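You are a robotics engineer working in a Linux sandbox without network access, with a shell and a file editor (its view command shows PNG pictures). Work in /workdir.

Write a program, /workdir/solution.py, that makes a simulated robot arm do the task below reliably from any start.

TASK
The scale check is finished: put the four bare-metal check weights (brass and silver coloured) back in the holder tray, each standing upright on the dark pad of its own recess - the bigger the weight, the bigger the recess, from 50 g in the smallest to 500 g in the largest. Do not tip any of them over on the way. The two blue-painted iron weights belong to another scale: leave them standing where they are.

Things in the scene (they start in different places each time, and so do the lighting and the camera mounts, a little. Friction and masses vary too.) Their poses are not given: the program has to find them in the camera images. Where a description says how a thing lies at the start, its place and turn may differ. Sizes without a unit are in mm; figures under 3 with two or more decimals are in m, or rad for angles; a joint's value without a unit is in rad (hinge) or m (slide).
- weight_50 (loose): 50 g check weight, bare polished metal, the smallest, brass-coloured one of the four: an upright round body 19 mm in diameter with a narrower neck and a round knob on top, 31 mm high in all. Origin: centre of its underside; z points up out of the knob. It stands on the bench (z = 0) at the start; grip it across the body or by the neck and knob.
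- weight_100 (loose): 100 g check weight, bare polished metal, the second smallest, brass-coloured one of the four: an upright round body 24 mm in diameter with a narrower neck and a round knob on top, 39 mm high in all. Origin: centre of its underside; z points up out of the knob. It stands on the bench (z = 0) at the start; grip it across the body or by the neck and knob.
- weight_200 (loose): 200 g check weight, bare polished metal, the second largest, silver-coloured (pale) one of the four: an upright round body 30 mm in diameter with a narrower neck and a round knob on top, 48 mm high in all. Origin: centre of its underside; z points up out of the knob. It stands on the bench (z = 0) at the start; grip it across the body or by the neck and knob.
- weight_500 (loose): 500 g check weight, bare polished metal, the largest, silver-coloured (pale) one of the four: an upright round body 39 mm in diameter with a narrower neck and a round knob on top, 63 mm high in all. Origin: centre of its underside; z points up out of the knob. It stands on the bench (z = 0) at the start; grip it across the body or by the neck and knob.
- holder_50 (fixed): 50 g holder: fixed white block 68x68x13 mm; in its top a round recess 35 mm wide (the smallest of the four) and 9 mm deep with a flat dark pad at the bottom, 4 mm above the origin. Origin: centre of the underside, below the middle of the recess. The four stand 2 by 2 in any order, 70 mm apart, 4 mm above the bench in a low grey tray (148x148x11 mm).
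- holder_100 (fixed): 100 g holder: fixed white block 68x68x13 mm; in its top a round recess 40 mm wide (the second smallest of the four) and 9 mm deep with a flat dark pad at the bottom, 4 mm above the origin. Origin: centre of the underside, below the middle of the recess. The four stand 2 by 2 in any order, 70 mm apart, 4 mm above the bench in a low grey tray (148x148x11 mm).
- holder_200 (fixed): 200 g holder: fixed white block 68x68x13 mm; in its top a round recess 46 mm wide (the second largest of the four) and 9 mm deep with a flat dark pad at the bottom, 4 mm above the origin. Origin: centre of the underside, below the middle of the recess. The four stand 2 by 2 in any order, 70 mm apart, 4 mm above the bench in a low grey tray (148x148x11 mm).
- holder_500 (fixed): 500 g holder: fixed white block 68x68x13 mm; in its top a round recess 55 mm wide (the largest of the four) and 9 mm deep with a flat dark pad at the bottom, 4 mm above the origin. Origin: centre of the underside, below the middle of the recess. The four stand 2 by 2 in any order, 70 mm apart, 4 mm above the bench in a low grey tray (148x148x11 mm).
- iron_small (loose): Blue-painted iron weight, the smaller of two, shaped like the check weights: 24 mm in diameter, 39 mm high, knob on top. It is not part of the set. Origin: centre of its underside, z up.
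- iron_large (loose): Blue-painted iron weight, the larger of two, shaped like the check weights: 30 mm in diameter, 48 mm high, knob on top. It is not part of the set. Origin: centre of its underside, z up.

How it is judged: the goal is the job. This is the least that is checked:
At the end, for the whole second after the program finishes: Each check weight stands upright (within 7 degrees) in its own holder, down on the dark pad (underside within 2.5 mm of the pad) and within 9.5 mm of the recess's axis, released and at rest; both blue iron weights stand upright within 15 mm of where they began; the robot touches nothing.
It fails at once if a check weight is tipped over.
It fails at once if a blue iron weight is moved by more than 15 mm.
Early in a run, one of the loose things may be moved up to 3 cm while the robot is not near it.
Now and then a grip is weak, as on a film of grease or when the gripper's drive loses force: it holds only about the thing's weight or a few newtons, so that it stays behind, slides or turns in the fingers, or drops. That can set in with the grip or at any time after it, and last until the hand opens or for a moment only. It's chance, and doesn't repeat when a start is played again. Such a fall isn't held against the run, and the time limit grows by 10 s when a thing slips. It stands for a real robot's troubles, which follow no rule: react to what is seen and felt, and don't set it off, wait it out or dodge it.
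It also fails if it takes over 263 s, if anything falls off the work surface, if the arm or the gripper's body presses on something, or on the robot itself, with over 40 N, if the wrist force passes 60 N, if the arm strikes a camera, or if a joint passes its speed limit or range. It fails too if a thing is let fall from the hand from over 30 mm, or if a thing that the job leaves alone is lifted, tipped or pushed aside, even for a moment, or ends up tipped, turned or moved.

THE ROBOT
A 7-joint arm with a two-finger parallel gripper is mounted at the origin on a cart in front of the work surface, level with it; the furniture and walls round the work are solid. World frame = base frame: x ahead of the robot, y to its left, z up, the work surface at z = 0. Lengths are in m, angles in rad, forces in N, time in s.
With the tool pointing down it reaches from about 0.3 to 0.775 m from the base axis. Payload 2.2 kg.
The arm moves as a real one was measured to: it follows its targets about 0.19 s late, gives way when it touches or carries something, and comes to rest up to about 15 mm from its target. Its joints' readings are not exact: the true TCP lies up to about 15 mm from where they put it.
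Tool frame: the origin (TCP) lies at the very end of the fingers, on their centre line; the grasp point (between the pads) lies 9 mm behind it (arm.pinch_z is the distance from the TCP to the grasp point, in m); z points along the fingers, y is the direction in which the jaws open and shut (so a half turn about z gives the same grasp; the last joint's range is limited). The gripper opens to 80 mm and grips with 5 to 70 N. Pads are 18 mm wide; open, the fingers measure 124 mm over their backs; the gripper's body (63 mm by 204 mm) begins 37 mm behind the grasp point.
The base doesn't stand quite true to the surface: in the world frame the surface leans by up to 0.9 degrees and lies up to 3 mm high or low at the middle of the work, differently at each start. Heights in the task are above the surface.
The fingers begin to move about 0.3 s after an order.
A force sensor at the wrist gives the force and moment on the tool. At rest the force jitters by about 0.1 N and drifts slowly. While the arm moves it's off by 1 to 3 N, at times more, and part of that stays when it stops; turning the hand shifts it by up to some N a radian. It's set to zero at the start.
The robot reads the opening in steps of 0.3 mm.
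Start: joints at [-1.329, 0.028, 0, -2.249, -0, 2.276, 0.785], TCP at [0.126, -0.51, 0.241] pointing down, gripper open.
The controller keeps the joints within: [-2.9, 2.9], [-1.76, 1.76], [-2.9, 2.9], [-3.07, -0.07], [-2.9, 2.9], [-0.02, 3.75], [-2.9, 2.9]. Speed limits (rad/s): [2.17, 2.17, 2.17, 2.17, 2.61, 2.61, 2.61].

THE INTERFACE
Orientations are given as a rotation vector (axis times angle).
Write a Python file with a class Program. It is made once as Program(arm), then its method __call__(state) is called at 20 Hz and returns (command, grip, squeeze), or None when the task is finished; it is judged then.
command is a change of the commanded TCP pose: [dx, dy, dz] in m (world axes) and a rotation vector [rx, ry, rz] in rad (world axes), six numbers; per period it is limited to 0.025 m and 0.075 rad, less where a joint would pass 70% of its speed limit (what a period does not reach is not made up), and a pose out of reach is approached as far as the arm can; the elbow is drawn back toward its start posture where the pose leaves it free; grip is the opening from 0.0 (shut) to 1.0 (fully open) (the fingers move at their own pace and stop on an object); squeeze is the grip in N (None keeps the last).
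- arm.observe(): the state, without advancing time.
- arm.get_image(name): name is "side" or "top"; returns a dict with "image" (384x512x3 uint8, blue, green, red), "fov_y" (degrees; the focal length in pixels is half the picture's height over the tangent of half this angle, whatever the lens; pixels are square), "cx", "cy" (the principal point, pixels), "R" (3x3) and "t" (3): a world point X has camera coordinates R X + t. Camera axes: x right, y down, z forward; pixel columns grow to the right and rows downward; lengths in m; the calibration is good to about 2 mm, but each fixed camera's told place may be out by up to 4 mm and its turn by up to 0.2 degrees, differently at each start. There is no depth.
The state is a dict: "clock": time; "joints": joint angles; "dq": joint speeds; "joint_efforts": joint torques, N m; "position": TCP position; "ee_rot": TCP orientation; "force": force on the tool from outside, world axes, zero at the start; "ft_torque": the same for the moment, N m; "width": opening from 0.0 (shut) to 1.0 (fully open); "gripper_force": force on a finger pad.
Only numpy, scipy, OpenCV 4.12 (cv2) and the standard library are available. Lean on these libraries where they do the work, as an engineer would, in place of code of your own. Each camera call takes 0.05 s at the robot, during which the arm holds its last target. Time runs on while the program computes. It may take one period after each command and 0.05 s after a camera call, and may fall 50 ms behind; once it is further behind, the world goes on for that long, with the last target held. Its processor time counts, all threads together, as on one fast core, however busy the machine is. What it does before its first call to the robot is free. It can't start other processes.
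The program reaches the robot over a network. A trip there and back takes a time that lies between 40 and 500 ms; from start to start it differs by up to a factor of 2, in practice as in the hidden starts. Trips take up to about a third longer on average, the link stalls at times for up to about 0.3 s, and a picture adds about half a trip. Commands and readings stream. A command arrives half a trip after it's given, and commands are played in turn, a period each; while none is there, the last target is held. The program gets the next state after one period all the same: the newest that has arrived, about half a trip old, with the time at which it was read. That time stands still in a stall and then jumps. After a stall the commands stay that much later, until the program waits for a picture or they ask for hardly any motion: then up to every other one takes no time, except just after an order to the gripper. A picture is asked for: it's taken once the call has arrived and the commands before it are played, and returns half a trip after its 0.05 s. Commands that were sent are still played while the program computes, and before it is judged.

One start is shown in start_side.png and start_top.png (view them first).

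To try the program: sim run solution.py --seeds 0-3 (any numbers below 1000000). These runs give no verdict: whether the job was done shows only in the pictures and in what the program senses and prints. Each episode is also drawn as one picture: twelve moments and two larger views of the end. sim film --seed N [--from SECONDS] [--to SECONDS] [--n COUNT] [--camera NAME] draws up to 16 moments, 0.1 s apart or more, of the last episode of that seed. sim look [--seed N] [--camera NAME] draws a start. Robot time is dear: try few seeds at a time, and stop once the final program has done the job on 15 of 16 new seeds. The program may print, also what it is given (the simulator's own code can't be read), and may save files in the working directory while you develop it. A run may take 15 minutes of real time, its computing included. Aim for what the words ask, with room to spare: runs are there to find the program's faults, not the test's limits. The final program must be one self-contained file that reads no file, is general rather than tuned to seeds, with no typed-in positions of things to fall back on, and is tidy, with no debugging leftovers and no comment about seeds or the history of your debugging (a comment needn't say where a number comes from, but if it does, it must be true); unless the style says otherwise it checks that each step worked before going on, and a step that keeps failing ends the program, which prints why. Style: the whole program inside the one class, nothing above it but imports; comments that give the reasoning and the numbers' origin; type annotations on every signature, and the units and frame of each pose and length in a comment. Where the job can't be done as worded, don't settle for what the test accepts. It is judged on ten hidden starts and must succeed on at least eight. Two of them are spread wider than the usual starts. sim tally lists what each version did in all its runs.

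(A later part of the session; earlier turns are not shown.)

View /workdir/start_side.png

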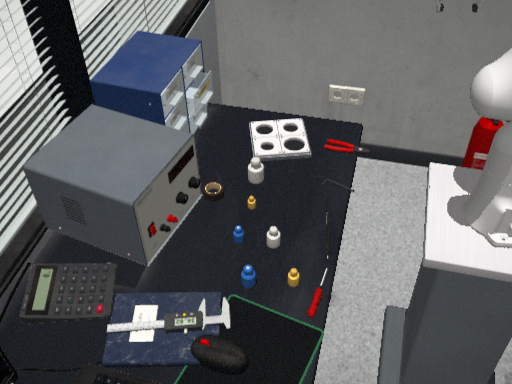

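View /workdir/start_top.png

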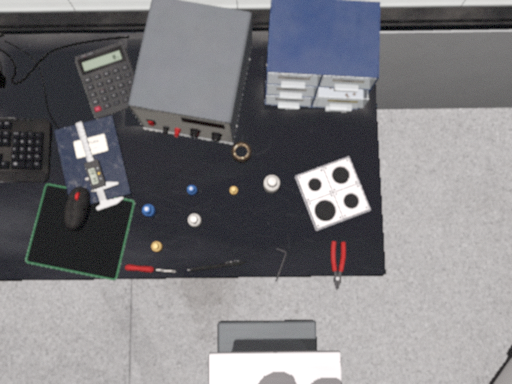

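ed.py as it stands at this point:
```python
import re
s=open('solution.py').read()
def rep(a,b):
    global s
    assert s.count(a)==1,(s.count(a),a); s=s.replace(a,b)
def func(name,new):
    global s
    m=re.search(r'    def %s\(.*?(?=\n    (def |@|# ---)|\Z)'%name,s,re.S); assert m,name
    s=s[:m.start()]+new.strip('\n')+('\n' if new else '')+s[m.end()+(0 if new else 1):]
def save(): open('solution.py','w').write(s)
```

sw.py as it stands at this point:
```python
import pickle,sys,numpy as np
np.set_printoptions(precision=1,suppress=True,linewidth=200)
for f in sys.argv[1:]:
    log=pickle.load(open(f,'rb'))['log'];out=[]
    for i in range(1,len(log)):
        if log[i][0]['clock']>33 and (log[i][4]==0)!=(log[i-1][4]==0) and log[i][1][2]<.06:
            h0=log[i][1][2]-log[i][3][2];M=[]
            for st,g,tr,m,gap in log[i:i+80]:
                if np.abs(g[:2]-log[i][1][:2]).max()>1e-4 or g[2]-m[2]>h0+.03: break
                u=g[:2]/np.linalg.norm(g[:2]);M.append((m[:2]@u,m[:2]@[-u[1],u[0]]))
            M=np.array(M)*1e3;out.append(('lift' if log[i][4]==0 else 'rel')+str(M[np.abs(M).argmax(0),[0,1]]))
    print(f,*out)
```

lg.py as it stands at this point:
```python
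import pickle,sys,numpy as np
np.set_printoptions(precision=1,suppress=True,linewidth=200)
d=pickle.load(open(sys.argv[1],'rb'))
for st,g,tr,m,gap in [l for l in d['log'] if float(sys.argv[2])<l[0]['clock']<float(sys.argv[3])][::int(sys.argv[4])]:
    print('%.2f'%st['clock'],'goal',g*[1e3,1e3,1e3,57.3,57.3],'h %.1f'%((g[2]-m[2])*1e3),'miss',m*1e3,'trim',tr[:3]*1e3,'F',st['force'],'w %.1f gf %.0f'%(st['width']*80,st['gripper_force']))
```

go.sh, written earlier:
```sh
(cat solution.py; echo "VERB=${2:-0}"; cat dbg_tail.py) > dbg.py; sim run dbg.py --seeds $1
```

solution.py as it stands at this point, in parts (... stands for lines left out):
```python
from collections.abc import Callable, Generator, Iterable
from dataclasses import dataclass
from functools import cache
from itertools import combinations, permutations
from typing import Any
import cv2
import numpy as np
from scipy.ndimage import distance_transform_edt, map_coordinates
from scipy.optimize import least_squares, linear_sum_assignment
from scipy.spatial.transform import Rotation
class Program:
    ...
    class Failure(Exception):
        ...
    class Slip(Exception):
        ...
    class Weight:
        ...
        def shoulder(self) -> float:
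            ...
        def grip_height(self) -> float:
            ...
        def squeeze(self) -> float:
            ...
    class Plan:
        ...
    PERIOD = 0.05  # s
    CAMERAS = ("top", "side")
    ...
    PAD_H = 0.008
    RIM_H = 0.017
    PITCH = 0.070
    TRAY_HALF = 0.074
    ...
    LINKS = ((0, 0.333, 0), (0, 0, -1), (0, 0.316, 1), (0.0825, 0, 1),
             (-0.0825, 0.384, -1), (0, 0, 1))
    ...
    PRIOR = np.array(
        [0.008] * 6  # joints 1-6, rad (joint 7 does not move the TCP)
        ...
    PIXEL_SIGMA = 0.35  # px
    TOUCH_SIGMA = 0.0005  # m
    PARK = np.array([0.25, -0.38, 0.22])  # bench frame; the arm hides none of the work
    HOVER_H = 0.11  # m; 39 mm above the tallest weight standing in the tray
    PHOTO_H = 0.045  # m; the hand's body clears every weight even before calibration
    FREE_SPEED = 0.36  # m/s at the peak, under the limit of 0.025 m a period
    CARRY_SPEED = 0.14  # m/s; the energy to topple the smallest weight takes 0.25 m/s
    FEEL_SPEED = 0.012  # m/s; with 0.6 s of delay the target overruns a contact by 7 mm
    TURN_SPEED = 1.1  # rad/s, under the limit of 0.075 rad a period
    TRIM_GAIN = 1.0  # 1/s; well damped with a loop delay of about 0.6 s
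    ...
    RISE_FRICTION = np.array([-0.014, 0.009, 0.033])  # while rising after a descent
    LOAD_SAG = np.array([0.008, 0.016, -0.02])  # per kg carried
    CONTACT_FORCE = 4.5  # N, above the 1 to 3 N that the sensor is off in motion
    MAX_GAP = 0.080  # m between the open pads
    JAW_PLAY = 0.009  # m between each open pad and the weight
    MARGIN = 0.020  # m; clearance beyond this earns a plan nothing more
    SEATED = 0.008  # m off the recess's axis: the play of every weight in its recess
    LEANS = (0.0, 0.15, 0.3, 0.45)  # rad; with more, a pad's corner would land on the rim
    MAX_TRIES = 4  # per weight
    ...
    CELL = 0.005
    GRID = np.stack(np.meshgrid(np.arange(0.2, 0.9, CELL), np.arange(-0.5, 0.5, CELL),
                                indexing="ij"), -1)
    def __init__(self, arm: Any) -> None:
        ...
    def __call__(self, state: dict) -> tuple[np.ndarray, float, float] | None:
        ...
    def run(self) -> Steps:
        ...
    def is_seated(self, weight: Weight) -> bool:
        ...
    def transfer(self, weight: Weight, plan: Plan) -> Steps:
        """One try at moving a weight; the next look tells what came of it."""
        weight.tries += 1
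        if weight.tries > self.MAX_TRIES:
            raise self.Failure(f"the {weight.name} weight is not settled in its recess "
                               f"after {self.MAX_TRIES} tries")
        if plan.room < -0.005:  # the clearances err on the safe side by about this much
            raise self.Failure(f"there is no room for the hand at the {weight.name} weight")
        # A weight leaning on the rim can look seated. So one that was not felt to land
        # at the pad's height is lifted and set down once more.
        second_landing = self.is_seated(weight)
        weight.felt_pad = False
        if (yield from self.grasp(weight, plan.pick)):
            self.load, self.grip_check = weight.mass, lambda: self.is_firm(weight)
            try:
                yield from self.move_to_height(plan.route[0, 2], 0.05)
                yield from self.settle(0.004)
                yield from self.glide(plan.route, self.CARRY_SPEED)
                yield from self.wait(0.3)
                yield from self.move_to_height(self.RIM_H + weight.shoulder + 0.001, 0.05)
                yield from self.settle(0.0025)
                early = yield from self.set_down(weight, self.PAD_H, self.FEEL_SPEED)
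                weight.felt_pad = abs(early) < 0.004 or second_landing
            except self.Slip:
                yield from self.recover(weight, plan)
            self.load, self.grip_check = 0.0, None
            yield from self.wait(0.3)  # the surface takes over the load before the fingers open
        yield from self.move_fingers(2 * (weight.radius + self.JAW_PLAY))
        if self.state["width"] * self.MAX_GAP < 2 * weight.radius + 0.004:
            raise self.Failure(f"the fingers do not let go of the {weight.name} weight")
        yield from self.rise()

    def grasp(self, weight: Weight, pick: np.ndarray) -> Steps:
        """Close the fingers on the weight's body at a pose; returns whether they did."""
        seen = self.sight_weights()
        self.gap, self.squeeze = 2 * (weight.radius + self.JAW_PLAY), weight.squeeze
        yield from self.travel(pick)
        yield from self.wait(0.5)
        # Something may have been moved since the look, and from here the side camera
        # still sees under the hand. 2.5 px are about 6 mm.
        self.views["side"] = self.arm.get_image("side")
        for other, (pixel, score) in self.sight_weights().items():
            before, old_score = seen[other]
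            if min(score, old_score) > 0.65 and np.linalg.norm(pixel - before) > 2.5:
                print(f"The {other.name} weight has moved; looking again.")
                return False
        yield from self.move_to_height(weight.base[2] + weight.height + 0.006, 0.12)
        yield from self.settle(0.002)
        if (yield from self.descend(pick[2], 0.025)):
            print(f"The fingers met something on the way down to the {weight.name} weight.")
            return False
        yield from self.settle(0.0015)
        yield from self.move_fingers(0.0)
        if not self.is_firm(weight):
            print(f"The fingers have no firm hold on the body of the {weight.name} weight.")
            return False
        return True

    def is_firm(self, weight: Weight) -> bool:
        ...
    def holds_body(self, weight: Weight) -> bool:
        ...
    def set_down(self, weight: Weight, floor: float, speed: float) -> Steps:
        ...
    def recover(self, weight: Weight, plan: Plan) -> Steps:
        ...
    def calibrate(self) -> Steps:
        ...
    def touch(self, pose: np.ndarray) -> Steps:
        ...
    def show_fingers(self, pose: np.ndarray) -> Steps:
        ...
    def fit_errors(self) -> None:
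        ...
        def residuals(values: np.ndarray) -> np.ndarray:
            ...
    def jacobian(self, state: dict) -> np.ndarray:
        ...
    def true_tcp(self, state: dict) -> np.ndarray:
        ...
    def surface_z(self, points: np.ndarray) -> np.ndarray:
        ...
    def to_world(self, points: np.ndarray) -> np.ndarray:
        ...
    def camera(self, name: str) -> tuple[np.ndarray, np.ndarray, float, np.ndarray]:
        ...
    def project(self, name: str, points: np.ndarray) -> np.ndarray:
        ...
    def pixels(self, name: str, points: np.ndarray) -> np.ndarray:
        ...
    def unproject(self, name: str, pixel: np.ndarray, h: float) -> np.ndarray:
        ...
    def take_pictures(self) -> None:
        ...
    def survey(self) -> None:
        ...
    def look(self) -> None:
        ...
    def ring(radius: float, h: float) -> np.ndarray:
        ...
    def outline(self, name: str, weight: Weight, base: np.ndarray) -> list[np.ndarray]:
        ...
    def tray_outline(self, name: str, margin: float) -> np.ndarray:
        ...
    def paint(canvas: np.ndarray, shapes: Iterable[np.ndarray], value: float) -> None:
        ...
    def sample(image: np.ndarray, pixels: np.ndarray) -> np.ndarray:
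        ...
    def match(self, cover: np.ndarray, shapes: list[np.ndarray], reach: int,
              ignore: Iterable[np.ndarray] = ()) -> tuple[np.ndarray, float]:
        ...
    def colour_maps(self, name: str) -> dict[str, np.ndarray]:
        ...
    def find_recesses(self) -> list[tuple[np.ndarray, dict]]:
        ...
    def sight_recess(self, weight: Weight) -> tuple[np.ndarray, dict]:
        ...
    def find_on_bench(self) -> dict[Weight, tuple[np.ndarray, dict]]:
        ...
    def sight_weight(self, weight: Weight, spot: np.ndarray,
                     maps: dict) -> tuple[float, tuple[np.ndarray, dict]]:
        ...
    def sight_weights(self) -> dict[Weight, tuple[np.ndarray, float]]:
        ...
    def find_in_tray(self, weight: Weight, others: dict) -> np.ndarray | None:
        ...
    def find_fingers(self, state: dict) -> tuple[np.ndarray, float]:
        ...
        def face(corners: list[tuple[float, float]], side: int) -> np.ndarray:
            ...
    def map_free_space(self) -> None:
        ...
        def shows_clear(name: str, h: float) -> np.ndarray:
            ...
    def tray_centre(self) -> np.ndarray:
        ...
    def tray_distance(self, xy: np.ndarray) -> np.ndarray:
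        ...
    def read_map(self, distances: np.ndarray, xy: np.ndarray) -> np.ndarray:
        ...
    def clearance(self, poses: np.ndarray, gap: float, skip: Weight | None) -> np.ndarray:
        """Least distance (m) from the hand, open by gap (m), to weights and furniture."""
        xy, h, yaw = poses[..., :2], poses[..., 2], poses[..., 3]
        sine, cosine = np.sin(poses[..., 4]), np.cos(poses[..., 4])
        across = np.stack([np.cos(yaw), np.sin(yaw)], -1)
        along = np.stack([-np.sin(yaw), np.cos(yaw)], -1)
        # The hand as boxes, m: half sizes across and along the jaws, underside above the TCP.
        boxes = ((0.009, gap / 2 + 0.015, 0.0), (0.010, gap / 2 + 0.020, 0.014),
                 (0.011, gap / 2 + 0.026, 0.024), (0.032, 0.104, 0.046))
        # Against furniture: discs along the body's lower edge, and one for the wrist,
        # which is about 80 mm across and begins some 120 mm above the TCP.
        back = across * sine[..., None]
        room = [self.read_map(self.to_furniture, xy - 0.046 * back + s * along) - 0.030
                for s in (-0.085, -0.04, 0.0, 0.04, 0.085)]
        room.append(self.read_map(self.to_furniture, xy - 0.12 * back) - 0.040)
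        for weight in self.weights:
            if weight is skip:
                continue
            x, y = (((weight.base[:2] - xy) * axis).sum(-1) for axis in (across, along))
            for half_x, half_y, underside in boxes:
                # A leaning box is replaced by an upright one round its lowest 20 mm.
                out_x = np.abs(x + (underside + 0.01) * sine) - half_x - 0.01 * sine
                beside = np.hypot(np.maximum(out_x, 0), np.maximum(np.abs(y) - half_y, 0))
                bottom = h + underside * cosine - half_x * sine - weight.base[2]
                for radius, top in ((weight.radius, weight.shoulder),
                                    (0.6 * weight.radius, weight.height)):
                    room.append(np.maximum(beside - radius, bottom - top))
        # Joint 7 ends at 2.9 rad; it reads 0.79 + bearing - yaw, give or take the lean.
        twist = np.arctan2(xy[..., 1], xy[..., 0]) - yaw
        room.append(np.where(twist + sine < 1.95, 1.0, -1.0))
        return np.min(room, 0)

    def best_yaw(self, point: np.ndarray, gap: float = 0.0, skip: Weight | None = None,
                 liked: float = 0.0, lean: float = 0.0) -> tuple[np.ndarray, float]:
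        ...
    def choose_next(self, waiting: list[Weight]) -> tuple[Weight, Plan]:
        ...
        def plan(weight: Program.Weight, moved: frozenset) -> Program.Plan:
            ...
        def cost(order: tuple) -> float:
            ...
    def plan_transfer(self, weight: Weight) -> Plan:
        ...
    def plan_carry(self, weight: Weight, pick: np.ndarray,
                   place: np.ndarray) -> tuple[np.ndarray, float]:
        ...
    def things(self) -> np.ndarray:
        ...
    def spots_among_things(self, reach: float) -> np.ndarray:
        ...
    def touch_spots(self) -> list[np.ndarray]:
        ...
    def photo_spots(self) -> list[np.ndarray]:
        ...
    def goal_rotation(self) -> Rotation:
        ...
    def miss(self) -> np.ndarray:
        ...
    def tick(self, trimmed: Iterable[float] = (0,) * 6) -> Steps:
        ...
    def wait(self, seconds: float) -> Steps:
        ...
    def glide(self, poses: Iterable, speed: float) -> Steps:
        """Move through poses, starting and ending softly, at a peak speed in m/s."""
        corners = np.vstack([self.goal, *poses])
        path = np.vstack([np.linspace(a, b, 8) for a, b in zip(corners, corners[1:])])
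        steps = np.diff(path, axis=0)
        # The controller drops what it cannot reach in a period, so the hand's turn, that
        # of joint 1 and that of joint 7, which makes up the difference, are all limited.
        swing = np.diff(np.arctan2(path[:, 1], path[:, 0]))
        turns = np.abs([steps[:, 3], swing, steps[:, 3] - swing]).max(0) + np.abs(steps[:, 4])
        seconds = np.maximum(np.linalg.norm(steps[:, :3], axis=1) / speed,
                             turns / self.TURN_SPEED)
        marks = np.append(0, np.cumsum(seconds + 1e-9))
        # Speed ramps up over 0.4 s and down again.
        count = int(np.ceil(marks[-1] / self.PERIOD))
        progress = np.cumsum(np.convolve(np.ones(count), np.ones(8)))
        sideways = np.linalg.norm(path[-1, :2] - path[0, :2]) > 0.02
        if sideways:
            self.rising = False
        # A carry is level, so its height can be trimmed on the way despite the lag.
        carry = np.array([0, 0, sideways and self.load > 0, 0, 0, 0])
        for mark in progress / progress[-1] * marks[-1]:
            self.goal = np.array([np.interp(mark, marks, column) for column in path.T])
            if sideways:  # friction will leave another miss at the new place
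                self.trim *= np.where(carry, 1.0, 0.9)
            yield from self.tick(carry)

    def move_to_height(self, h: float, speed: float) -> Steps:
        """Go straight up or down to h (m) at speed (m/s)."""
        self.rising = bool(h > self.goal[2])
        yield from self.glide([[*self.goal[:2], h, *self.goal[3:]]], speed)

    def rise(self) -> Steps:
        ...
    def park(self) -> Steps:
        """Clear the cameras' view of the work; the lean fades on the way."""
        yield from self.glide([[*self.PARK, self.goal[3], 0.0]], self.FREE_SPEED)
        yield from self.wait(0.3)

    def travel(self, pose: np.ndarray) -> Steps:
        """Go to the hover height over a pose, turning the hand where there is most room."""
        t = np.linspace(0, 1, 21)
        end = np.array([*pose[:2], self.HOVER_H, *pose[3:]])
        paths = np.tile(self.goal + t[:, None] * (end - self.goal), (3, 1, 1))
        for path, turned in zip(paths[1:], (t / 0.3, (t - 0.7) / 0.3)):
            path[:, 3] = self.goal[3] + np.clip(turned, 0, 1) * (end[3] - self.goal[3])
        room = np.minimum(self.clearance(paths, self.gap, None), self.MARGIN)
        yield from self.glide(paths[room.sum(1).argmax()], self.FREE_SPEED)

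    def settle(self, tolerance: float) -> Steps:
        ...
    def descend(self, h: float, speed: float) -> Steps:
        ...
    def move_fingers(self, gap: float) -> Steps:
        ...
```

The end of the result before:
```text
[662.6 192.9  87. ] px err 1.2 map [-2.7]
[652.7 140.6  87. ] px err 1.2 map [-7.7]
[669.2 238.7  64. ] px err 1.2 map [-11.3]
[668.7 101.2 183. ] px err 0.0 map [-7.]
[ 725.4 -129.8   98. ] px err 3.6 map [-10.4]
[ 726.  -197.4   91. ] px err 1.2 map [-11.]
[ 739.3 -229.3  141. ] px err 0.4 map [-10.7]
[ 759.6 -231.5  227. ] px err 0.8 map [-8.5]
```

```bash
cd /workdir; cat > e12.py <<'E'
from ed import *
rep('''        # Against furniture: discs along the body's lower edge, and one for the wrist,
        # which is about 80 mm across and begins some 120 mm above the TCP.
''','''        # Against furniture: discs along the body's lower edge, and one for the wrist some
        # 120 mm above the TCP. They are 6 mm small, as the map shows furniture 3 to 11 mm
        # nearer than it is.
''')
rep('s * along) - 0.030','s * along) - 0.026');rep('back) - 0.040','back) - 0.038')
save()
E
python3 e12.py; (cat solution.py; echo VERB=0; cat dbg_tail.py; echo "Program.LEANS=(0.45,)") > inj.py; sh go.sh 103 > o.txt & sim run inj.py --seeds 9 > o2.txt; wait; cat o.txt o2.txt;  python3 sw.py $(cat o.txt o2.txt | grep -o 'ex/r_.*pk')
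```

```text
seed 103: ran (158.47 s, 4.46 s of it while the program computed)
  peaks (forces smoothed over 0.04 s; joint_speed as a share of its limit): {'wrist_N': 10.69, 'joint_speed': 0.58}
  printed:
    8.4   contact h 18.3 [-0.2 -0.2  0.  -1.6  0.   0.4] [-3.1  0.4  4.9]
    17.3 fingers 0.75 [1.5 2.8] [467.6  67.3  46.7]
    21.1 fingers 0.75 [-0.2  0.3] [511.9 170.7  48.2]
    24.7 fingers 0.75 [-0.3 -0.3] [394.1 221.4  47.7]
    30.7   contact h -1.0 [ 0.1 -0.4 -0.   1.5  0.  -2.3] [-5.8 -0.8 14.9]
    36.6   contact h -0.7 [-0.  -0.1  0.  -1.1  0.   1.9] [-4.8  2.  10.9]
    37.8 cal [ 7.2  0.8  4.9 -6.2  1.3  0.1  0.3 -1.5  1.5 -2.4 -0.5 -0.1 -0.1  0.3 -1.   1.8  0.6  0.1 -1.4  7.1  0.7] off [-2.   6.8 -2. ] 
        res px [ 0.2 -0.  -0.   0.3 -0.1 -0.1] touch [ 0.2 -0.1 -0.2]
    39.4 look
    39.4 >> 200 g pick [543.2  45.6] lean 0.00 yaw 14/0 room 20 h 35
    51.0   fingers w 27.9 F 50 [-0.9 -0.2 -0.5 -1.3 -0.5 -0. ] [-0.4  0.7 -0.3] [-0.6  0.5  0.5]
    58.5   contact h 27.0 [-0.2 -0.4 -0.  -5.9 -5.4  3.5] [-1.2  1.   2.4]
    58.5   landed early by 0.7
    62.9 look 200 g:[-2.2  2.3]
    62.9 >> 50 g pick [641.5 201.5] lean 0.30 yaw -5/-35 room 0 h 29
    73.8   fingers w 17.1 F 43 [-0.9 -0.4 -0.4 -0.9  0.1 -0.6] [-0.3  0.4 -0.3] [-0.1  0.5  0.1]
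    83.2   contact h 20.6 [-0.9  0.6 -0.   1.2 -6.2  2.8] [-0.7  0.2  4.4]
    83.2   landed early by -0.4
    87.6 look 200 g:[-2.2  2.3] 50 g:[ 1.5 -0.3]
    87.6 >> 500 g pick [527.6 241.9] lean 0.00 yaw 0/0 room 20 h 44
    98.8   fingers w 37.2 F 65 [-0.8 -0.5 -0.7 -0.8 -0.7 -0.1] [-0.3  0.6 -0.4] [-0.6 -0.   0.4]
    110.0   contact h 31.6 [-1.6  0.   0.  -1.1  6.4  1. ] [-1.6  0.7  1.2]
    110.0   landed early by 0.5
    114.2 look 500 g:[0.5 2.2] 200 g:[-2.2  2.3] 50 g:[ 1.5 -0.3]
    114.2 >> 100 g pick [484.5 283.6] lean 0.00 yaw -45/-45 room 18 h 32
    125.7   fingers w 23.1 F 2 [-0.6 -0.5 -1.4 -0.6 -1.2 -0.1] [-0.   0.2 -0.2] [-0.1  0.1 -0.1]
    The fingers have no firm hold on the body of the 100 g weight.
    130.5 look 500 g:[0.5 2.2] 200 g:[-2.2  2.3] 50 g:[ 1.5 -0.3] MOVED 100 g [1.2 1.3 0. ]
    130.5 >> 100 g pick [485.8 284.9] lean 0.00 yaw -45/-45 room 18 h 32
    141.4   fingers w 21.9 F 45 [-0.7 -0.6 -0.6 -1.1 -0.9 -0.3] [ 0.3  0.2 -0.5] [-0.3  0.   0.6]
    151.3   contact h 23.6 [-1.3  0.1  0.  -1.   4.5  0.7] [-0.9  0.4  3.9]
    151.3   landed early by 0.1
    155.6 look 500 g:[0.5 2.2] 200 g:[-2.2  2.3] 100 g:[2.1 0.8] 50 g:[ 1.5 -0.3]
    Done: the check weights are seen at most 3.2 mm from the middle of their pads, the iron weights 0.2 mm from their places.
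    /workdir/ex/r_2165879.pk
seed 103 drawn, picture: /workdir/pics/film_35_103.png
1 run
seed 9: ran (52.08 s, 2.45 s of it while the program computed)
  peaks (forces smoothed over 0.04 s; joint_speed as a share of its limit): {'wrist_N': 11.03, 'joint_speed': 0.69}
  printed:
    8.2   contact h 21.6 [-0.2 -0.2  0.  -1.9  0.2  0.4] [-4.3  0.9  5.3]
    16.8 fingers 0.76 [-2.5  2. ] [ 588.4 -140.2   51. ]
    20.8 fingers 0.80 [-0.2 -1. ] [410.1  52.6  49.5]
    24.8 fingers 0.79 [-0.2 -0.3] [493.8 321.1  50.5]
    30.7   contact h -1.4 [-0.5  0.5  0.   3.6  2.2 -3.7] [-2.  -1.   4.3]
    36.9   contact h 0.8 [ 0.  -0.4 -0.  -3.  -0.   8.9] [-3.   1.1  6.1]
    38.0 cal [ 4.6  5.9  5.4 -2.8  3.4 -0.7  1.8  0.   1.9  0.1 -2.9 -1.3 -2.3 -1.5 -2.2 -0.2  1.7  2.6 -0.3 -7.3 -5.1] off [-2.7  5.2 -3.5] 
        res px [-0.1  0.4  0.  -0.3 -0.  -0. ] touch [-0.1 -0.1  0.2]
    39.6 look
    39.6 >> 200 g pick [579.   90.3] lean 0.45 yaw -20/0 room 20 h 35
    Stopped: the arm does not reach its target.
    /workdir/ex/r_2164483.pk
seed 9 drawn, picture: /workdir/pics/film_34_9.png
1 run
ex/r_2165879.pk lift[-1.   0.2] rel[ 1.1 -1. ] lift[-1.9 -0.4] rel[-3.6 -1.1] lift[-2.4  0.8] rel[-2.1 -0.6] lift[-2.2  0.4] rel[-2.2  0.4] lift[-1.2 -0.1] rel[-2.2 -0.5]
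ex/r_2164483.pk
```

```bash
cd /workdir; python3 lg.py ex/r_2164483.pk 41 53 8;  python3 lg.py ex/r_2165879.pk 65 76 8; python3 - <<'E'
import pickle,numpy as np
np.set_printoptions(precision=2,suppress=True,linewidth=200)
for st,g,*_ in pickle.load(open('ex/r_2164483.pk','rb'))['log']:
    r=np.abs(st['dq'])/([2.17]*4+[2.61]*3)
    if r.max()>.58: print(round(st['clock'],2),r,g,st['joints'])
E
```

View /workdir/pics/film_35_103.png

```text
42.06 goal [ 253.4 -375.1  218.9   -0.2    0.3] h 219.8 miss [-0.8  4.3 -0.9 14.8 10.8  5.2] trim [ 0.1 -0.1  0. ] F [-0.2  0.3 -0.1] w 0.5 gf 0
42.46 goal [ 307.2 -298.2  200.9   -3.5    4.5] h 220.5 miss [ 51.8  81.2 -19.7  12.9 -63.4 -52.4] trim [ 0.1 -0.   0. ] F [-0.4  0.2 -0.3] w 0.5 gf 0
42.84 goal [ 374.6 -201.8  178.3   -7.6    9.8] h 207.9 miss [  86.9  136.9  -29.6  -10.7 -141.6 -113.1] trim [ 0. -0.  0.] F [ 0.2 -0.2 -0.1] w 21.1 gf 0
43.26 goal [ 444.7 -101.6  154.9  -11.8   15.3] h 184.0 miss [  85.8  132.9  -29.1  -15.2 -141.3 -123.1] trim [ 0. -0.  0.] F [ 0.2  0.4 -0.3] w 48.0 gf 0
43.66 goal [523.3  10.6 128.6 -16.6  21.4] h 170.1 miss [ 101.9  144.6  -41.5  -21.2 -137.1 -127.7] trim [ 0. -0.  0.] F [-0.3 -0.5  0.8] w 48.0 gf 0
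44.06 goal [577.7  88.5 110.4 -19.9  25.7] h 150.0 miss [ 104.3  136.4  -39.6  -20.5 -137.1 -116.7] trim [ 0. -0.  0.] F [ 0.4  1.5 -0.5] w 48.0 gf 0
44.45 goal [579.   90.3 110.  -20.   25.8] h 134.8 miss [ 54.6  66.1 -24.8 -18.  -64.9 -58.8] trim [ 0. -0.  0.] F [-0.4  1.2  0.3] w 48.0 gf 0
45.34 goal [579.   90.3  99.5 -20.   25.8] h 123.1 miss [ 35.8  50.6 -23.6  -9.9 -51.6 -41.8] trim [ 0. -0.  0.] F [-0.3  0.4  0.1] w 48.0 gf 0
45.73 goal [579.   90.3  61.  -20.   25.8] h 121.4 miss [ 36.3  52.2 -60.4  -5.4 -54.1 -39.6] trim [ 0. -0.  0.] F [-0.2  0.4  0.4] w 48.0 gf 0
46.13 goal [579.   90.3  54.  -20.   25.8] h 90.3 miss [ 39.6  52.9 -36.3  -5.2 -58.3 -34.3] trim [ 0. -0.  0.] F [-0.4  0.4 -0. ] w 48.0 gf 0
46.53 goal [579.   90.3  54.  -20.   25.8] h 67.4 miss [ 37.4  52.2 -13.4   0.6 -62.  -38.8] trim [ 3.8  5.2 -1.4] F [-0.2  0.3 -0.4] w 48.0 gf 0
46.93 goal [579.   90.3  54.  -20.   25.8] h 69.3 miss [ 34.7  51.6 -15.3  -0.2 -52.6 -28.8] trim [18.  18.  -7.2] F [-0.5 -0.  -0.3] w 48.0 gf 0
47.34 goal [579.   90.3  54.  -20.   25.8] h 65.3 miss [ 24.7  33.6 -11.3  -3.9 -36.  -19.2] trim [ 18.   18.  -12.6] F [-0.4  1.1 -0. ] w 48.0 gf 0
47.73 goal [579.   90.3  54.  -20.   25.8] h 57.8 miss [ 19.   33.7  -3.8  -6.9 -19.1  -1.5] trim [ 18.   18.  -15.5] F [-0.3  0.4 -0.5] w 48.0 gf 0
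48.14 goal [579.   90.3  54.  -20.   25.8] h 53.9 miss [ 16.5  32.9   0.1  -3.5 -17.4   4.3] trim [ 18.  18. -16.] F [-0.2  0.6 -0.2] w 48.0 gf 0
48.54 goal [579.   90.3  54.  -20.   25.8] h 52.7 miss [ 13.6  32.5   1.3   0.2 -16.2   3.7] trim [ 18.   18.  -15.6] F [-0.3  0.3  0.1] w 48.0 gf 0
48.94 goal [579.   90.3  54.  -20.   25.8] h 52.6 miss [ 13.   32.3   1.4   0.7 -16.9   1.7] trim [ 18.  18. -15.] F [-0.4  0.4 -0.1] w 48.0 gf 0
49.34 goal [579.   90.3  54.  -20.   25.8] h 52.9 miss [ 12.9  32.6   1.1   0.3 -17.5   0.3] trim [ 18.   18.  -14.5] F [-0.8  0.4  0. ] w 48.0 gf 0
49.74 goal [579.   90.3  54.  -20.   25.8] h 53.4 miss [ 12.7  33.    0.6   0.4 -17.8  -0.3] trim [ 18.   18.  -14.2] F [-0.6  0.5 -0.2] w 48.0 gf 0
50.14 goal [579.   90.3  54.  -20.   25.8] h 53.8 miss [ 12.6  33.4   0.2   0.7 -18.   -0.4] trim [ 18.  18. -14.] F [-0.6  0.3 -0.1] w 48.0 gf 0
65.07 goal [ 352.8 -227.4  191.1    0.     4.5] h 211.5 miss [ 84.4 138.8 -20.4  -2.4 -77.9 -10.1] trim [ 0. -0. -0.] F [-0.6 -0.5  0.2] w 41.7 gf 0
65.47 goal [ 431.1 -111.1  169.1    0.     8. ] h 193.3 miss [ 92.8 151.  -24.1  -0.7 -96.7 -24.3] trim [ 0. -0. -0.] F [-1.1  1.3 -0.8] w 37.0 gf 0
65.87 goal [509.4   5.2 147.1  -0.   11.4] h 179.2 miss [100.6 148.1 -32.   13.2 -83.9 -25. ] trim [ 0. -0. -0.] F [ 0.6  0.8 -0.1] w 37.0 gf 0
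66.25 goal [587.7 121.5 125.1  -2.7  14.8] h 161.6 miss [113.4 152.7 -36.5   9.3 -79.5 -62.6] trim [ 0. -0. -0.] F [-0.9  0.3 -0.2] w 37.0 gf 0
66.67 goal [640.3 199.7 110.3  -4.9  17.1] h 142.6 miss [ 86.6 110.6 -32.3  -2.3 -60.6 -66.9] trim [ 0. -0. -0.] F [-0.6  0.7 -0.9] w 37.0 gf 0
67.06 goal [641.5 201.5 110.   -5.   17.2] h 119.4 miss [ 21.5  12.5  -9.4 -21.7  -5.3 -24.4] trim [ 0. -0. -0.] F [ 0.2  1.3 -0.7] w 37.0 gf 0
67.92 goal [641.5 201.5  99.5  -5.   17.2] h 111.1 miss [  1.1   1.7 -11.6  -5.   11.9 -14.4] trim [ 0. -0. -0.] F [-0.2  0.8 -0.1] w 37.0 gf 0
68.33 goal [641.5 201.5  56.7  -5.   17.2] h 108.1 miss [  1.7   3.1 -51.5   0.4   9.  -13.4] trim [ 0. -0. -0.] F [-0.1  0.5  0.2] w 37.0 gf 0
68.72 goal [641.5 201.5  37.   -5.   17.2] h 74.2 miss [  6.2   5.1 -37.2  13.2 -13.2 -14.1] trim [ 0. -0. -0.] F [-0.3  0.2 -0. ] w 37.0 gf 0
69.12 goal [641.5 201.5  37.   -5.   17.2] h 39.6 miss [  5.6   4.9  -2.6  12.5 -16.8 -13.1] trim [ 0. -0. -0.] F [ 0.1  0.5 -0.4] w 37.0 gf 0
69.53 goal [641.5 201.5  37.   -5.   17.2] h 39.4 miss [  3.5   3.6  -2.4  10.2 -13.3  -2.7] trim [ 1.4  1.4 -0.7] F [-0.2  0.1 -0.4] w 37.0 gf 0
69.92 goal [641.5 201.5  37.   -5.   17.2] h 39.9 miss [  3.    2.5  -2.9   6.  -10.2   7. ] trim [ 2.7  2.7 -1.7] F [-0.3  0.4 -0.5] w 37.0 gf 0
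70.33 goal [641.5 201.5  37.   -5.   17.2] h 38.8 miss [ 1.9  1.1 -1.8  1.7 -5.6  8.4] trim [ 3.7  3.3 -2.7] F [-0.3  0.5 -0.4] w 37.0 gf 0
70.72 goal [641.5 201.5  29.5  -5.   17.2] h 37.7 miss [ 0.8  0.3 -8.2 -0.4 -2.5  5.5] trim [ 4.2  3.6 -2.8] F [-0.1  0.2 -0.5] w 37.0 gf 0
71.12 goal [641.5 201.5  19.5  -5.   17.2] h 33.4 miss [  0.5   0.  -13.9  -1.4  -1.1   2.5] trim [ 4.4  3.6 -2.8] F [-0.2  0.7 -0. ] w 37.0 gf 0
71.53 goal [641.5 201.5  12.9  -5.   17.2] h 22.8 miss [ 0.5 -0.  -9.9 -1.6 -1.2  0.5] trim [ 4.6  3.6 -2.8] F [-0.3  0.6 -0.5] w 37.0 gf 0
71.92 goal [641.5 201.5  12.9  -5.   17.2] h 13.6 miss [ 0.2 -0.1 -0.7 -1.3 -1.3 -0.3] trim [ 4.8  3.6 -2.8] F [-0.2  0.8 -0.4] w 37.0 gf 0
72.33 goal [641.5 201.5  12.9  -5.   17.2] h 13.2 miss [-0.8 -0.4 -0.3 -1.   0.1 -0.6] trim [ 4.8  3.6 -2.8] F [-0.   0.5 -0.1] w 37.0 gf 0
72.72 goal [641.5 201.5  12.9  -5.   17.2] h 13.4 miss [-0.9 -0.4 -0.4 -0.9  0.1 -0.6] trim [ 4.6  3.5 -2.9] F [-0.1  0.4 -0.2] w 37.0 gf 0
73.12 goal [641.5 201.5  12.9  -5.   17.2] h 13.3 miss [-0.9 -0.4 -0.4 -0.7 -0.2 -0.5] trim [ 4.6  3.5 -2.9] F [-0.1  0.3 -0.2] w 37.0 gf 0
73.53 goal [641.5 201.5  12.9  -5.   17.2] h 13.3 miss [-1.  -0.4 -0.3 -0.7 -0.4 -0.5] trim [ 4.6  3.5 -2.9] F [-0.2  0.2 -0.2] w 17.1 gf 43
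73.92 goal [641.5 201.5  16.   -5.   17.2] h 13.3 miss [-1.  -0.4  2.8 -0.7 -0.5 -0.5] trim [ 4.6  3.5 -2.9] F [-0.3  0.4  0.1] w 17.1 gf 42
74.33 goal [641.5 201.5  34.1  -5.   17.2] h 13.4 miss [-1.  -0.6 20.7 -0.4 -0.7 -3.1] trim [ 4.6  3.5 -2.9] F [-0.3  0.3 -0.6] w 17.1 gf 42
74.72 goal [641.5 201.5  42.8  -5.   17.2] h 28.4 miss [-1.6 -0.9 14.5 -2.6  5.8 -6.6] trim [ 4.6  3.5 -2.9] F [ 0.2  0.4 -0.9] w 17.1 gf 42
75.12 goal [641.5 201.5  42.8  -5.   17.2] h 44.8 miss [-0.6 -0.7 -2.  -2.2  5.  -6.4] trim [ 4.6  3.5 -2.9] F [-0.   0.3 -0.7] w 17.1 gf 42
75.53 goal [638.5 193.5  42.8  -5.4  17.2] h 44.8 miss [ -2.2  -8.2  -2.   -1.7   2.9 -13. ] trim [ 3.   2.3 -3.7] F [ 0.1  0.2 -0.8] w 17.1 gf 42
75.92 goal [621.2 146.9  42.8  -7.8  17.2] h 44.9 miss [-20.1 -52.5  -2.1  -0.5   3.1 -50.7] trim [ 1.3  1.  -4.5] F [-0.1  0.7 -0.3] w 17.1 gf 42
43.75 [0.06 0.17 0.21 0.03 0.32 0.22 0.59] [ 0.54  0.04  0.12 -0.31  0.4 ] [-0.42 -0.09  0.18 -2.73  0.09  2.9   0.64]
43.79 [0.05 0.18 0.18 0.05 0.41 0.19 0.64] [ 0.55  0.05  0.12 -0.32  0.41] [-0.42 -0.08  0.2  -2.73  0.05  2.92  0.71]
43.86 [0.05 0.18 0.11 0.08 0.51 0.14 0.68] [ 0.56  0.06  0.12 -0.33  0.42] [-0.41 -0.05  0.22 -2.72 -0.03  2.95  0.82]
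43.9 [0.07 0.18 0.06 0.1  0.54 0.11 0.69] [ 0.57  0.07  0.11 -0.34  0.43] [-0.41 -0.03  0.23 -2.71 -0.09  2.96  0.89]
43.96 [0.09 0.17 0.   0.12 0.57 0.08 0.69] [ 0.57  0.08  0.11 -0.34  0.44] [-0.4  -0.01  0.23 -2.7  -0.18  2.98  1.  ]
44.0 [0.1  0.17 0.02 0.14 0.58 0.06 0.69] [ 0.58  0.08  0.11 -0.35  0.44] [-0.39  0.    0.23 -2.69 -0.24  2.99  1.07]
44.06 [0.16 0.17 0.09 0.16 0.59 0.04 0.69] [ 0.58  0.09  0.11 -0.35  0.45] [-0.37  0.02  0.22 -2.67 -0.33  2.99  1.18]
44.11 [0.22 0.17 0.14 0.18 0.58 0.02 0.69] [ 0.58  0.09  0.11 -0.35  0.45] [-0.35  0.04  0.21 -2.65 -0.4   3.    1.27]
44.16 [0.27 0.18 0.18 0.2  0.57 0.01 0.69] [ 0.58  0.09  0.11 -0.35  0.45] [-0.32  0.06  0.19 -2.63 -0.48  3.    1.36]
44.21 [0.32 0.18 0.21 0.21 0.55 0.   0.69] [ 0.58  0.09  0.11 -0.35  0.45] [-0.29  0.08  0.17 -2.61 -0.55  3.    1.45]
44.26 [0.37 0.19 0.23 0.23 0.51 0.   0.68] [ 0.58  0.09  0.11 -0.35  0.45] [-0.25  0.1   0.14 -2.58 -0.62  3.    1.54]
44.31 [0.39 0.2  0.24 0.24 0.44 0.   0.63] [ 0.58  0.09  0.11 -0.35  0.45] [-0.21  0.12  0.12 -2.56 -0.68  3.    1.62]
```

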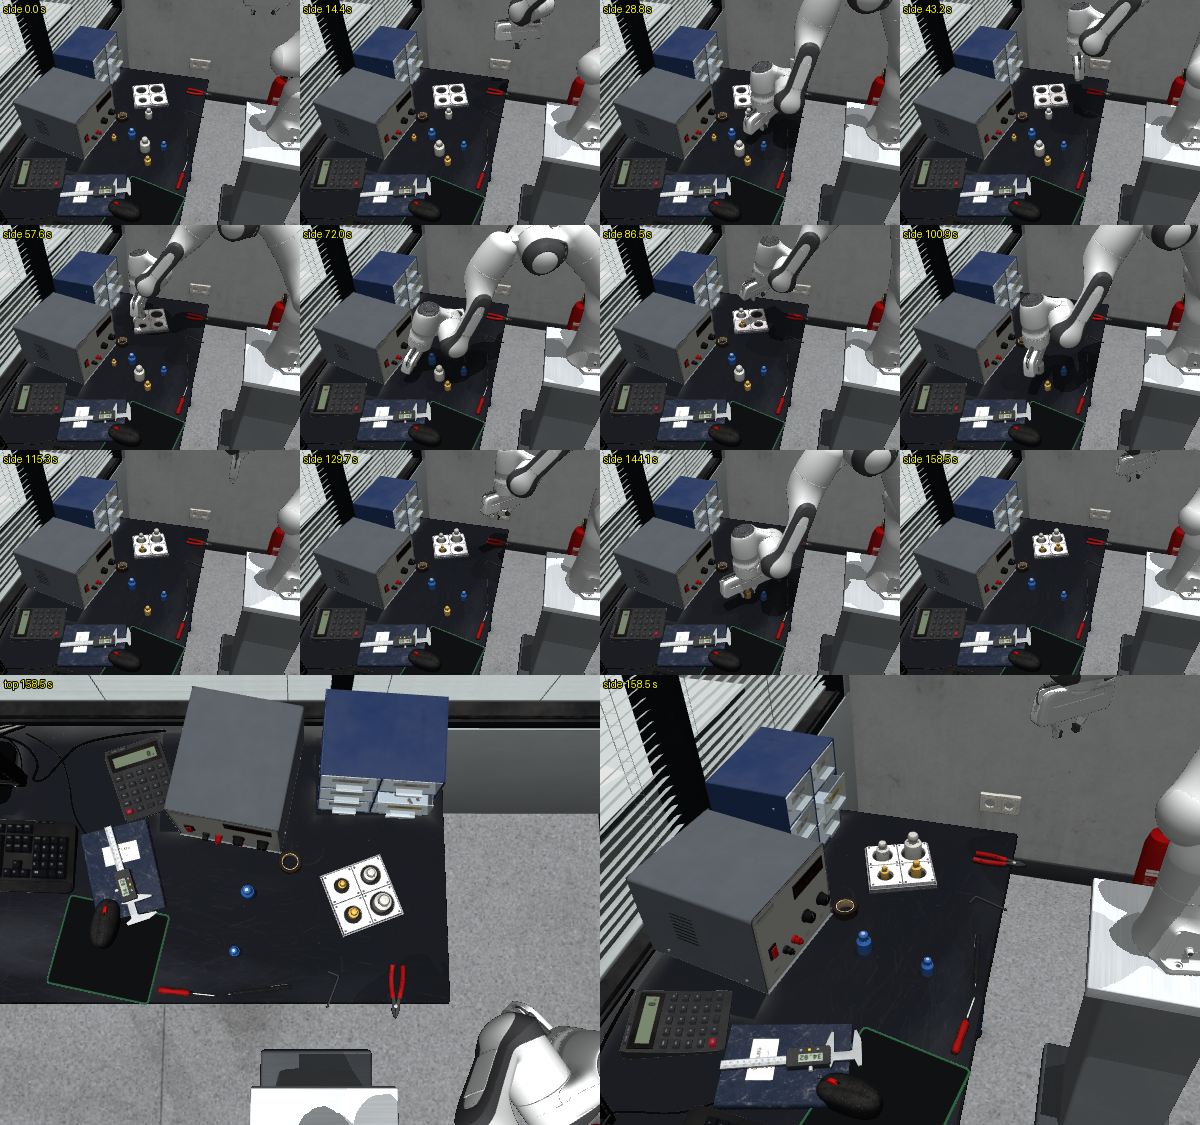

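```bash
cd /workdir; cat > e13.py <<'E'
from ed import *
rep('''    def move_to_height(self''','''    def move(self, poses: Iterable, speed: float) -> Steps:
        """Glide through poses at speed (m/s) and make sure that the arm has arrived."""
        yield from self.glide(poses, speed)
        for _ in range(4):
            yield from self.wait(0.4)
            for _ in range(round(1.5 / self.PERIOD)):
                if not self.stale and np.abs(self.state["dq"]).max() < 0.06:
                    break
                yield from self.tick()
            miss = self.miss()
            if np.linalg.norm(miss[:3]) < 0.015 and np.linalg.norm(miss[3:]) < 0.06:
                return
            # That is more than friction leaves, so the controller has dropped part of the
            # motion. Count from where the arm is, and order the rest again.
            target = self.goal.copy()
            self.goal[:3] -= miss[:3]
            self.sent = (self.sent[0] - miss[:3], Rotation.from_rotvec(-miss[3:]) * self.sent[1])
            yield from self.glide([target], speed / 2)
        raise self.Failure("the arm does not arrive where it is sent")

    def move_to_height(self''')
rep('''                yield from self.glide(plan.route, self.CARRY_SPEED)
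                yield from self.wait(0.3)
''','''                yield from self.move(plan.route, self.CARRY_SPEED)
''')
rep('''        yield from self.travel(pick)
        yield from self.wait(0.5)
''','''        yield from self.travel(pick)
''')
rep('''        yield from self.glide([[*self.PARK, self.goal[3], 0.0]], self.FREE_SPEED)
        yield from self.wait(0.3)
''','''        yield from self.move([[*self.PARK, self.goal[3], 0.0]], self.FREE_SPEED)
''')
rep('self.glide(paths[room','self.move(paths[room')
rep('''        marks = np.append(0''','''        # A lean straightens the wrist, and joints 5 and 7 must then turn much faster.
        seconds *= 1 + 2.5 * path[1:, 4] * steps[:, :2].any(1)
        marks = np.append(0''')
save()
E
python3 e13.py; awk 'length>100' solution.py; sed -n '/def glide/,$p' solution.py; (cat solution.py; echo VERB=0; cat dbg_tail.py; echo "Program.LEANS=(0.45,)") > inj.py;  (cat solution.py; echo VERB=0; cat dbg_tail.py; echo "Program.LEANS=(0.3,)") > inj2.py; sim run inj2.py --seeds 11 > o.txt & sim run inj.py --seeds 9 > o2.txt; wait; cat o.txt o2.txt;  python3 sw.py $(cat o.txt o2.txt | grep -o 'ex/r_.*pk')
```

```text
    def glide(self, poses: Iterable, speed: float) -> Steps:
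        """Move through poses, starting and ending softly, at a peak speed in m/s."""
        corners = np.vstack([self.goal, *poses])
        path = np.vstack([np.linspace(a, b, 8) for a, b in zip(corners, corners[1:])])
        steps = np.diff(path, axis=0)
        # The controller drops what it cannot reach in a period, so the hand's turn, that
        # of joint 1 and that of joint 7, which makes up the difference, are all limited.
        swing = np.diff(np.arctan2(path[:, 1], path[:, 0]))
        turns = np.abs([steps[:, 3], swing, steps[:, 3] - swing]).max(0) + np.abs(steps[:, 4])
        seconds = np.maximum(np.linalg.norm(steps[:, :3], axis=1) / speed,
                             turns / self.TURN_SPEED)
        # A lean straightens the wrist, and joints 5 and 7 must then turn much faster.
        seconds *= 1 + 2.5 * path[1:, 4] * steps[:, :2].any(1)
        marks = np.append(0, np.cumsum(seconds + 1e-9))
        # Speed ramps up over 0.4 s and down again.
        count = int(np.ceil(marks[-1] / self.PERIOD))
        progress = np.cumsum(np.convolve(np.ones(count), np.ones(8)))
        sideways = np.linalg.norm(path[-1, :2] - path[0, :2]) > 0.02
        if sideways:
            self.rising = False
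        # A carry is level, so its height can be trimmed on the way despite the lag.
        carry = np.array([0, 0, sideways and self.load > 0, 0, 0, 0])
        for mark in progress / progress[-1] * marks[-1]:
            self.goal = np.array([np.interp(mark, marks, column) for column in path.T])
            if sideways:  # friction will leave another miss at the new place
                self.trim *= np.where(carry, 1.0, 0.9)
            yield from self.tick(carry)

    def move(self, poses: Iterable, speed: float) -> Steps:
        """Glide through poses at speed (m/s) and make sure that the arm has arrived."""
        yield from self.glide(poses, speed)
        for _ in range(4):
            yield from self.wait(0.4)
            for _ in range(round(1.5 / self.PERIOD)):
                if not self.stale and np.abs(self.state["dq"]).max() < 0.06:
                    break
                yield from self.tick()
            miss = self.miss()
            if np.linalg.norm(miss[:3]) < 0.015 and np.linalg.norm(miss[3:]) < 0.06:
                return
            # That is more than friction leaves, so the controller has dropped part of the
            # motion. Count from where the arm is, and order the rest again.
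            target = self.goal.copy()
            self.goal[:3] -= miss[:3]
            self.sent = (self.sent[0] - miss[:3], Rotation.from_rotvec(-miss[3:]) * self.sent[1])
            yield from self.glide([target], speed / 2)
        raise self.Failure("the arm does not arrive where it is sent")

    def move_to_height(self, h: float, speed: float) -> Steps:
        """Go straight up or down to h (m) at speed (m/s)."""
        self.rising = bool(h > self.goal[2])
        yield from self.glide([[*self.goal[:2], h, *self.goal[3:]]], speed)

    def rise(self) -> Steps:
        """Go straight up to the hover height."""
        yield from self.move_to_height(self.HOVER_H, 0.15)

    def park(self) -> Steps:
        """Clear the cameras' view of the work; the lean fades on the way."""
        yield from self.move([[*self.PARK, self.goal[3], 0.0]], self.FREE_SPEED)

    def travel(self, pose: np.ndarray) -> Steps:
        """Go to the hover height over a pose, turning the hand where there is most room."""
        t = np.linspace(0, 1, 21)
        end = np.array([*pose[:2], self.HOVER_H, *pose[3:]])
        paths = np.tile(self.goal + t[:, None] * (end - self.goal), (3, 1, 1))
        for path, turned in zip(paths[1:], (t / 0.3, (t - 0.7) / 0.3)):
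            path[:, 3] = self.goal[3] + np.clip(turned, 0, 1) * (end[3] - self.goal[3])
        room = np.minimum(self.clearance(paths, self.gap, None), self.MARGIN)
        yield from self.move(paths[room.sum(1).argmax()], self.FREE_SPEED)

    def settle(self, tolerance: float) -> Steps:
        """Trim away the miss that friction leaves, to a tolerance in m (or for 4 s)."""
        yield from self.wait(0.5)
        good = 0
        for _ in range(round(4.0 / self.PERIOD)):
            good = good + 1 if np.abs(self.miss()[:3]).max() < tolerance else 0
            if good >= 4:
                return
            yield from self.tick((1,) * 6)
        if np.abs(self.miss()[:3]).max() > 0.006:
            raise self.Failure("the arm does not reach its target")

    def descend(self, h: float, speed: float) -> Steps:
        """Go straight down to h (m) at speed (m/s); returns True on stopping at a contact."""
        self.rising = False
        forces = []
        lag = round(0.5 / self.PERIOD)  # the arm is still on its way when the goal arrives
        while lag > 0:
            forces.append(self.state["force"][2])
            if np.mean(forces[-2:]) > np.mean(forces[:4]) + self.CONTACT_FORCE:
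                self.goal[2] -= self.miss()[2]  # take back the overrun, to stop pressing
                return True
            if self.goal[2] <= h:
                lag -= 1
            elif self.stale < 2:  # never go on blind through a stall of the link
                self.goal[2] = max(h, self.goal[2] - speed * self.PERIOD)
            yield from self.tick((1, 1, 0, 1, 1, 1))
        return False

    def move_fingers(self, gap: float) -> Steps:
        """Order an opening (m); wait up to 3 s for the fingers to reach it or to grip."""
        self.gap = gap
        for _ in range(round(3.0 / self.PERIOD)):
            yield from self.tick()
            gripping = gap == 0 and self.state["gripper_force"] > 3.0
            if gripping or abs(self.state["width"] * self.MAX_GAP - gap) < 0.002:
                break
        yield from self.wait(0.3)
seed 11: ran (205.93 s, 4.62 s of it while the program computed)
  peaks (forces smoothed over 0.04 s; joint_speed as a share of its limit): {'wrist_N': 8.9, 'joint_speed': 0.7}
  printed:
    10.0   contact h 18.5 [-0.2 -0.1  0.  -1.2  0.2  0.4] [-3.6  1.4  6. ]
    20.5 fingers 0.67 [1.3 0.2] [397.9   8.3  46.7]
    24.9 fingers 0.72 [0.5 1.5] [529.1 227.2  48.2]
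    28.9 fingers 0.71 [0.3 0. ] [462.1 312.3  48.1]
    36.0   contact h -1.7 [ 0.1  0.  -0.  -0.3 -1.1  0.6] [-1.8 -1.2  3.7]
    42.6   contact h -1.1 [-0.   0.  -0.  -0.  -0.2 -0.2] [-5.   0.3 10.9]
    43.7 cal [ 4.5  1.5  3.7 -3.2  2.8  1.4 -2.5  0.9  0.9  1.5  4.4 -1.5  0.5 -2.  -1.4 -1.2 -1.5  0.4 -0.8  6.7 -2.7] off [-1.7  3.8 -1.1] 
        res px [ 0.1 -0.3 -0.1  0.2  0.1  0. ] touch [ 0.4 -0.1 -0.3]
    47.2 look
    47.2 >> 500 g pick [426.6 167.7] lean 0.30 yaw -29/0 room 18 h 59
    61.0   fingers w 37.2 F 65 [-1.2  0.6 -1.1  7.1  2.4  3.5] [0.1 0.1 0.3] [-1.6 -0.6  6.2]
    65.6   settle 3.0s [  2.6   0.    0.4  -2.5 -18.1   3.2]
    78.8   contact h 33.5 [-1.5 -1.2  0.   2.1  7.3 -0.5] [-0.9 -0.2  0.3]
    78.8   landed early by 2.4
    85.0 look 500 g:[0.1 3.6]
    85.0 >> 50 g pick [491.2 187.7] lean 0.30 yaw -50/29 room 8 h 59
    97.6   fingers w 17.3 F 43 [-0.6 -0.1 -1.   3.7  4.1 -1.3] [-0.2 -0.1  0.5] [-0.4 -0.3  0.7]
    111.0   contact h 21.7 [-2.6  1.  -0.  -0.2  9.4  1.4] [-0.9  0.4  4.8]
    111.0   landed early by 0.8
    117.1 look 500 g:[0.1 3.6] 50 g:[5.5 1.2]
    117.1 >> 200 g pick [432.1  76.8] lean 0.30 yaw 0/0 room 20 h 35
    132.7   fingers w 28.2 F 50 [ 0.3 -0.1 -0.7 -0.7 -0.1 -0.7] [-0.   0.1  0.4] [-0.7  0.2  2.1]
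    146.9   contact h 27.5 [-2.8  0.7  0.   4.7 11.8 -0.3] [-0.7  0.4  3.7]
    146.9   landed early by 1.1
    151.5 look 500 g:[0.1 3.6] 200 g:[ 2.1 -1.7] 50 g:[5.5 1.2]
    151.5 >> 100 g pick [430.  275.9] lean 0.30 yaw -59/-65 room 13 h 32
    165.6   fingers w 22.9 F 3 [ 0.  -0.6 -1.4  2.7  3.9  7.6] [0.2 0.1 0.6] [0.1 0.2 0.8]
    The fingers have no firm hold on the body of the 100 g weight.
    171.2 look 500 g:[0.1 3.6] 200 g:[ 2.1 -1.7] 50 g:[5.5 1.2]
    171.2 >> 100 g pick [430.  275.9] lean 0.30 yaw -59/-65 room 13 h 32
    185.3   fingers w 21.9 F 45 [-0.9 -0.2 -0.2  0.1  1.1 -0.3] [-0.3 -0.   0.6] [-0.4 -0.4  1.7]
    197.1   contact h 23.2 [-2.2  0.3  0.  -2.3  6.  -0.8] [-0.8  0.3  5.1]
    197.1   landed early by -0.3
    203.2 look 500 g:[0.1 3.6] 200 g:[ 2.1 -1.7] 100 g:[2.3 0. ] 50 g:[5.5 1.2]
    Done: the check weights are seen at most 5.6 mm from the middle of their pads, the iron weights 0.6 mm from their places.
    /workdir/ex/r_2169092.pk
seed 11 drawn, picture: /workdir/pics/film_36_11.png
1 run
seed 9: ran (210.27 s, 4.03 s of it while the program computed)
  peaks (forces smoothed over 0.04 s; joint_speed as a share of its limit): {'wrist_N': 10.25, 'joint_speed': 0.7}
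  printed:
    10.1   contact h 21.7 [-0.3 -0.2  0.  -1.4  0.4  0.6] [-3.5  0.7  5.6]
    19.2 fingers 0.76 [-2.7  1.8] [ 588.4 -140.4   51.1]
    23.7 fingers 0.78 [ 0. -1.] [409.9  52.7  49.5]
    28.5 fingers 0.78 [-0.2 -0.3] [494.3 320.3  50.8]
    34.8   contact h -1.6 [-0.5  0.4  0.   4.1  2.6 -4.8] [-1.6 -0.8  3.8]
    41.8   contact h 0.7 [-0.5 -0.1 -0.  -2.6  1.4  6.1] [-4.4  2.  11. ]
    42.9 cal [ 5.2  5.7  5.4 -2.9  3.5 -0.4  1.8  0.1  1.8  0.4 -2.9 -1.4 -2.2 -1.5 -2.2 -0.3  1.5  2.6 -0.2 -6.9 -4.9] off [-2.6  5.5 -3.4] 
        res px [-0.1  0.4  0.1 -0.3 -0.  -0. ] touch [-0.  -0.1  0.2]
    46.1 look
    46.1 >> 200 g pick [578.8  90.7] lean 0.45 yaw -20/0 room 20 h 35
    62.1   fingers w 28.4 F 50 [ 1.   1.1 -0.7 -0.   0.4 -0.6] [-0.5  0.5 -0.4] [-0.9  0.2  0.2]
    73.7   contact h 27.1 [-1.7  0.7 -0.  -3.9 10.7  0.2] [-1.7  0.7  2.8]
    73.7   landed early by 0.7
    78.9 look 200 g:[ 1.6 -4.2]
    78.9 >> 500 g pick [511.4 216. ] lean 0.45 yaw 85/0 room 20 h 44
    91.3   fingers w 37.2 F 65 [ -1.2  -1.4  -1.1 -11.3   0.2  10.1] [-1.1  0.4 -0.2] [-2.9 -0.2  0.9]
    106.3   contact h 32.6 [-2.2  0.4 -0.   1.4  9.5  1.9] [-1.5  0.8 -0.6]
    106.3   landed early by 1.5
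    112.7 look 500 g:[-1.   0.5] 200 g:[ 1.6 -4.2]
    112.7 >> 50 g pick [461.9 260. ] lean 0.45 yaw 75/-65 room 20 h 29
    124.7   fingers w 17.3 F 42 [-1.  -0.9 -0.4 -5.3  1.3  7.1] [-1.2  0.6 -0.1] [-1.3  0.2  0.1]
    140.0   contact h 20.8 [ 2.6 -0.4  0.  -7.4  3.7  0.3] [-1.1  0.3  4. ]
    140.0   landed early by -0.1
    146.7 look 500 g:[-1.   0.5] 200 g:[ 1.6 -4.2] 50 g:[1.1 0.6]
    146.7 >> 100 g pick [559.1 321.8] lean 0.45 yaw -35/-35 room 20 h 32
    160.5   fingers w 21.9 F 45 [-0.9 -0.7 -0.2  0.3 -0.7 -0.3] [-0.   0.1 -0.1] [-0.5  0.2 -0.3]
    The grip on the 100 g weight is failing.
    The 100 g weight has slipped out of the fingers.
    169.7 look 500 g:[-1.   0.5] 200 g:[ 1.6 -4.2] 50 g:[1.1 0.6] MOVED 100 g [4.8 0.2 0. ]
    169.7 >> 100 g pick [563.8 322. ] lean 0.45 yaw -35/-35 room 20 h 32
    183.6   fingers w 21.9 F 45 [-0.8 -0.5  0.1  0.6 -1.3 -1.5] [-0.2  0.5  0. ] [-0.5  0.3 -0.2]
    199.4   contact h 22.5 [-0.7  0.3 -0.  -0.8  8.8 -1. ] [-1.3  0.3  3.5]
    199.4   landed early by -0.9
    207.0 look 500 g:[-1.   0.5] 200 g:[ 1.6 -4.2] 100 g:[ 2.3 -5.9] 50 g:[1.1 0.6]
    Done: the check weights are seen at most 6.3 mm from the middle of their pads, the iron weights 0.2 mm from their places.
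    /workdir/ex/r_2169259.pk
seed 9 drawn, picture: /workdir/pics/film_37_9.png
1 run
ex/r_2169092.pk lift[-1.8  5.2] rel[-2.5  3.5] lift[1.2 3.1] rel[-4.6  5.3] lift[3.8 2. ] rel[-4.4 -2.9] lift[-1.4  4.5] rel[-1.4  4.5] lift[-1.2  3.1] rel[-5.   6.8]
ex/r_2169259.pk lift[ 1.4 -1.7] rel[-4.6 -1.2] lift[-2.8  1.2] rel[-4.1  1.9] lift[-5.5  2.8] rel[-2.6  1.7] lift[-2.4 -1.5] rel[ 1.3 -1.5] lift[-1.9 -1.3] rel[-4.2  6.4]
```

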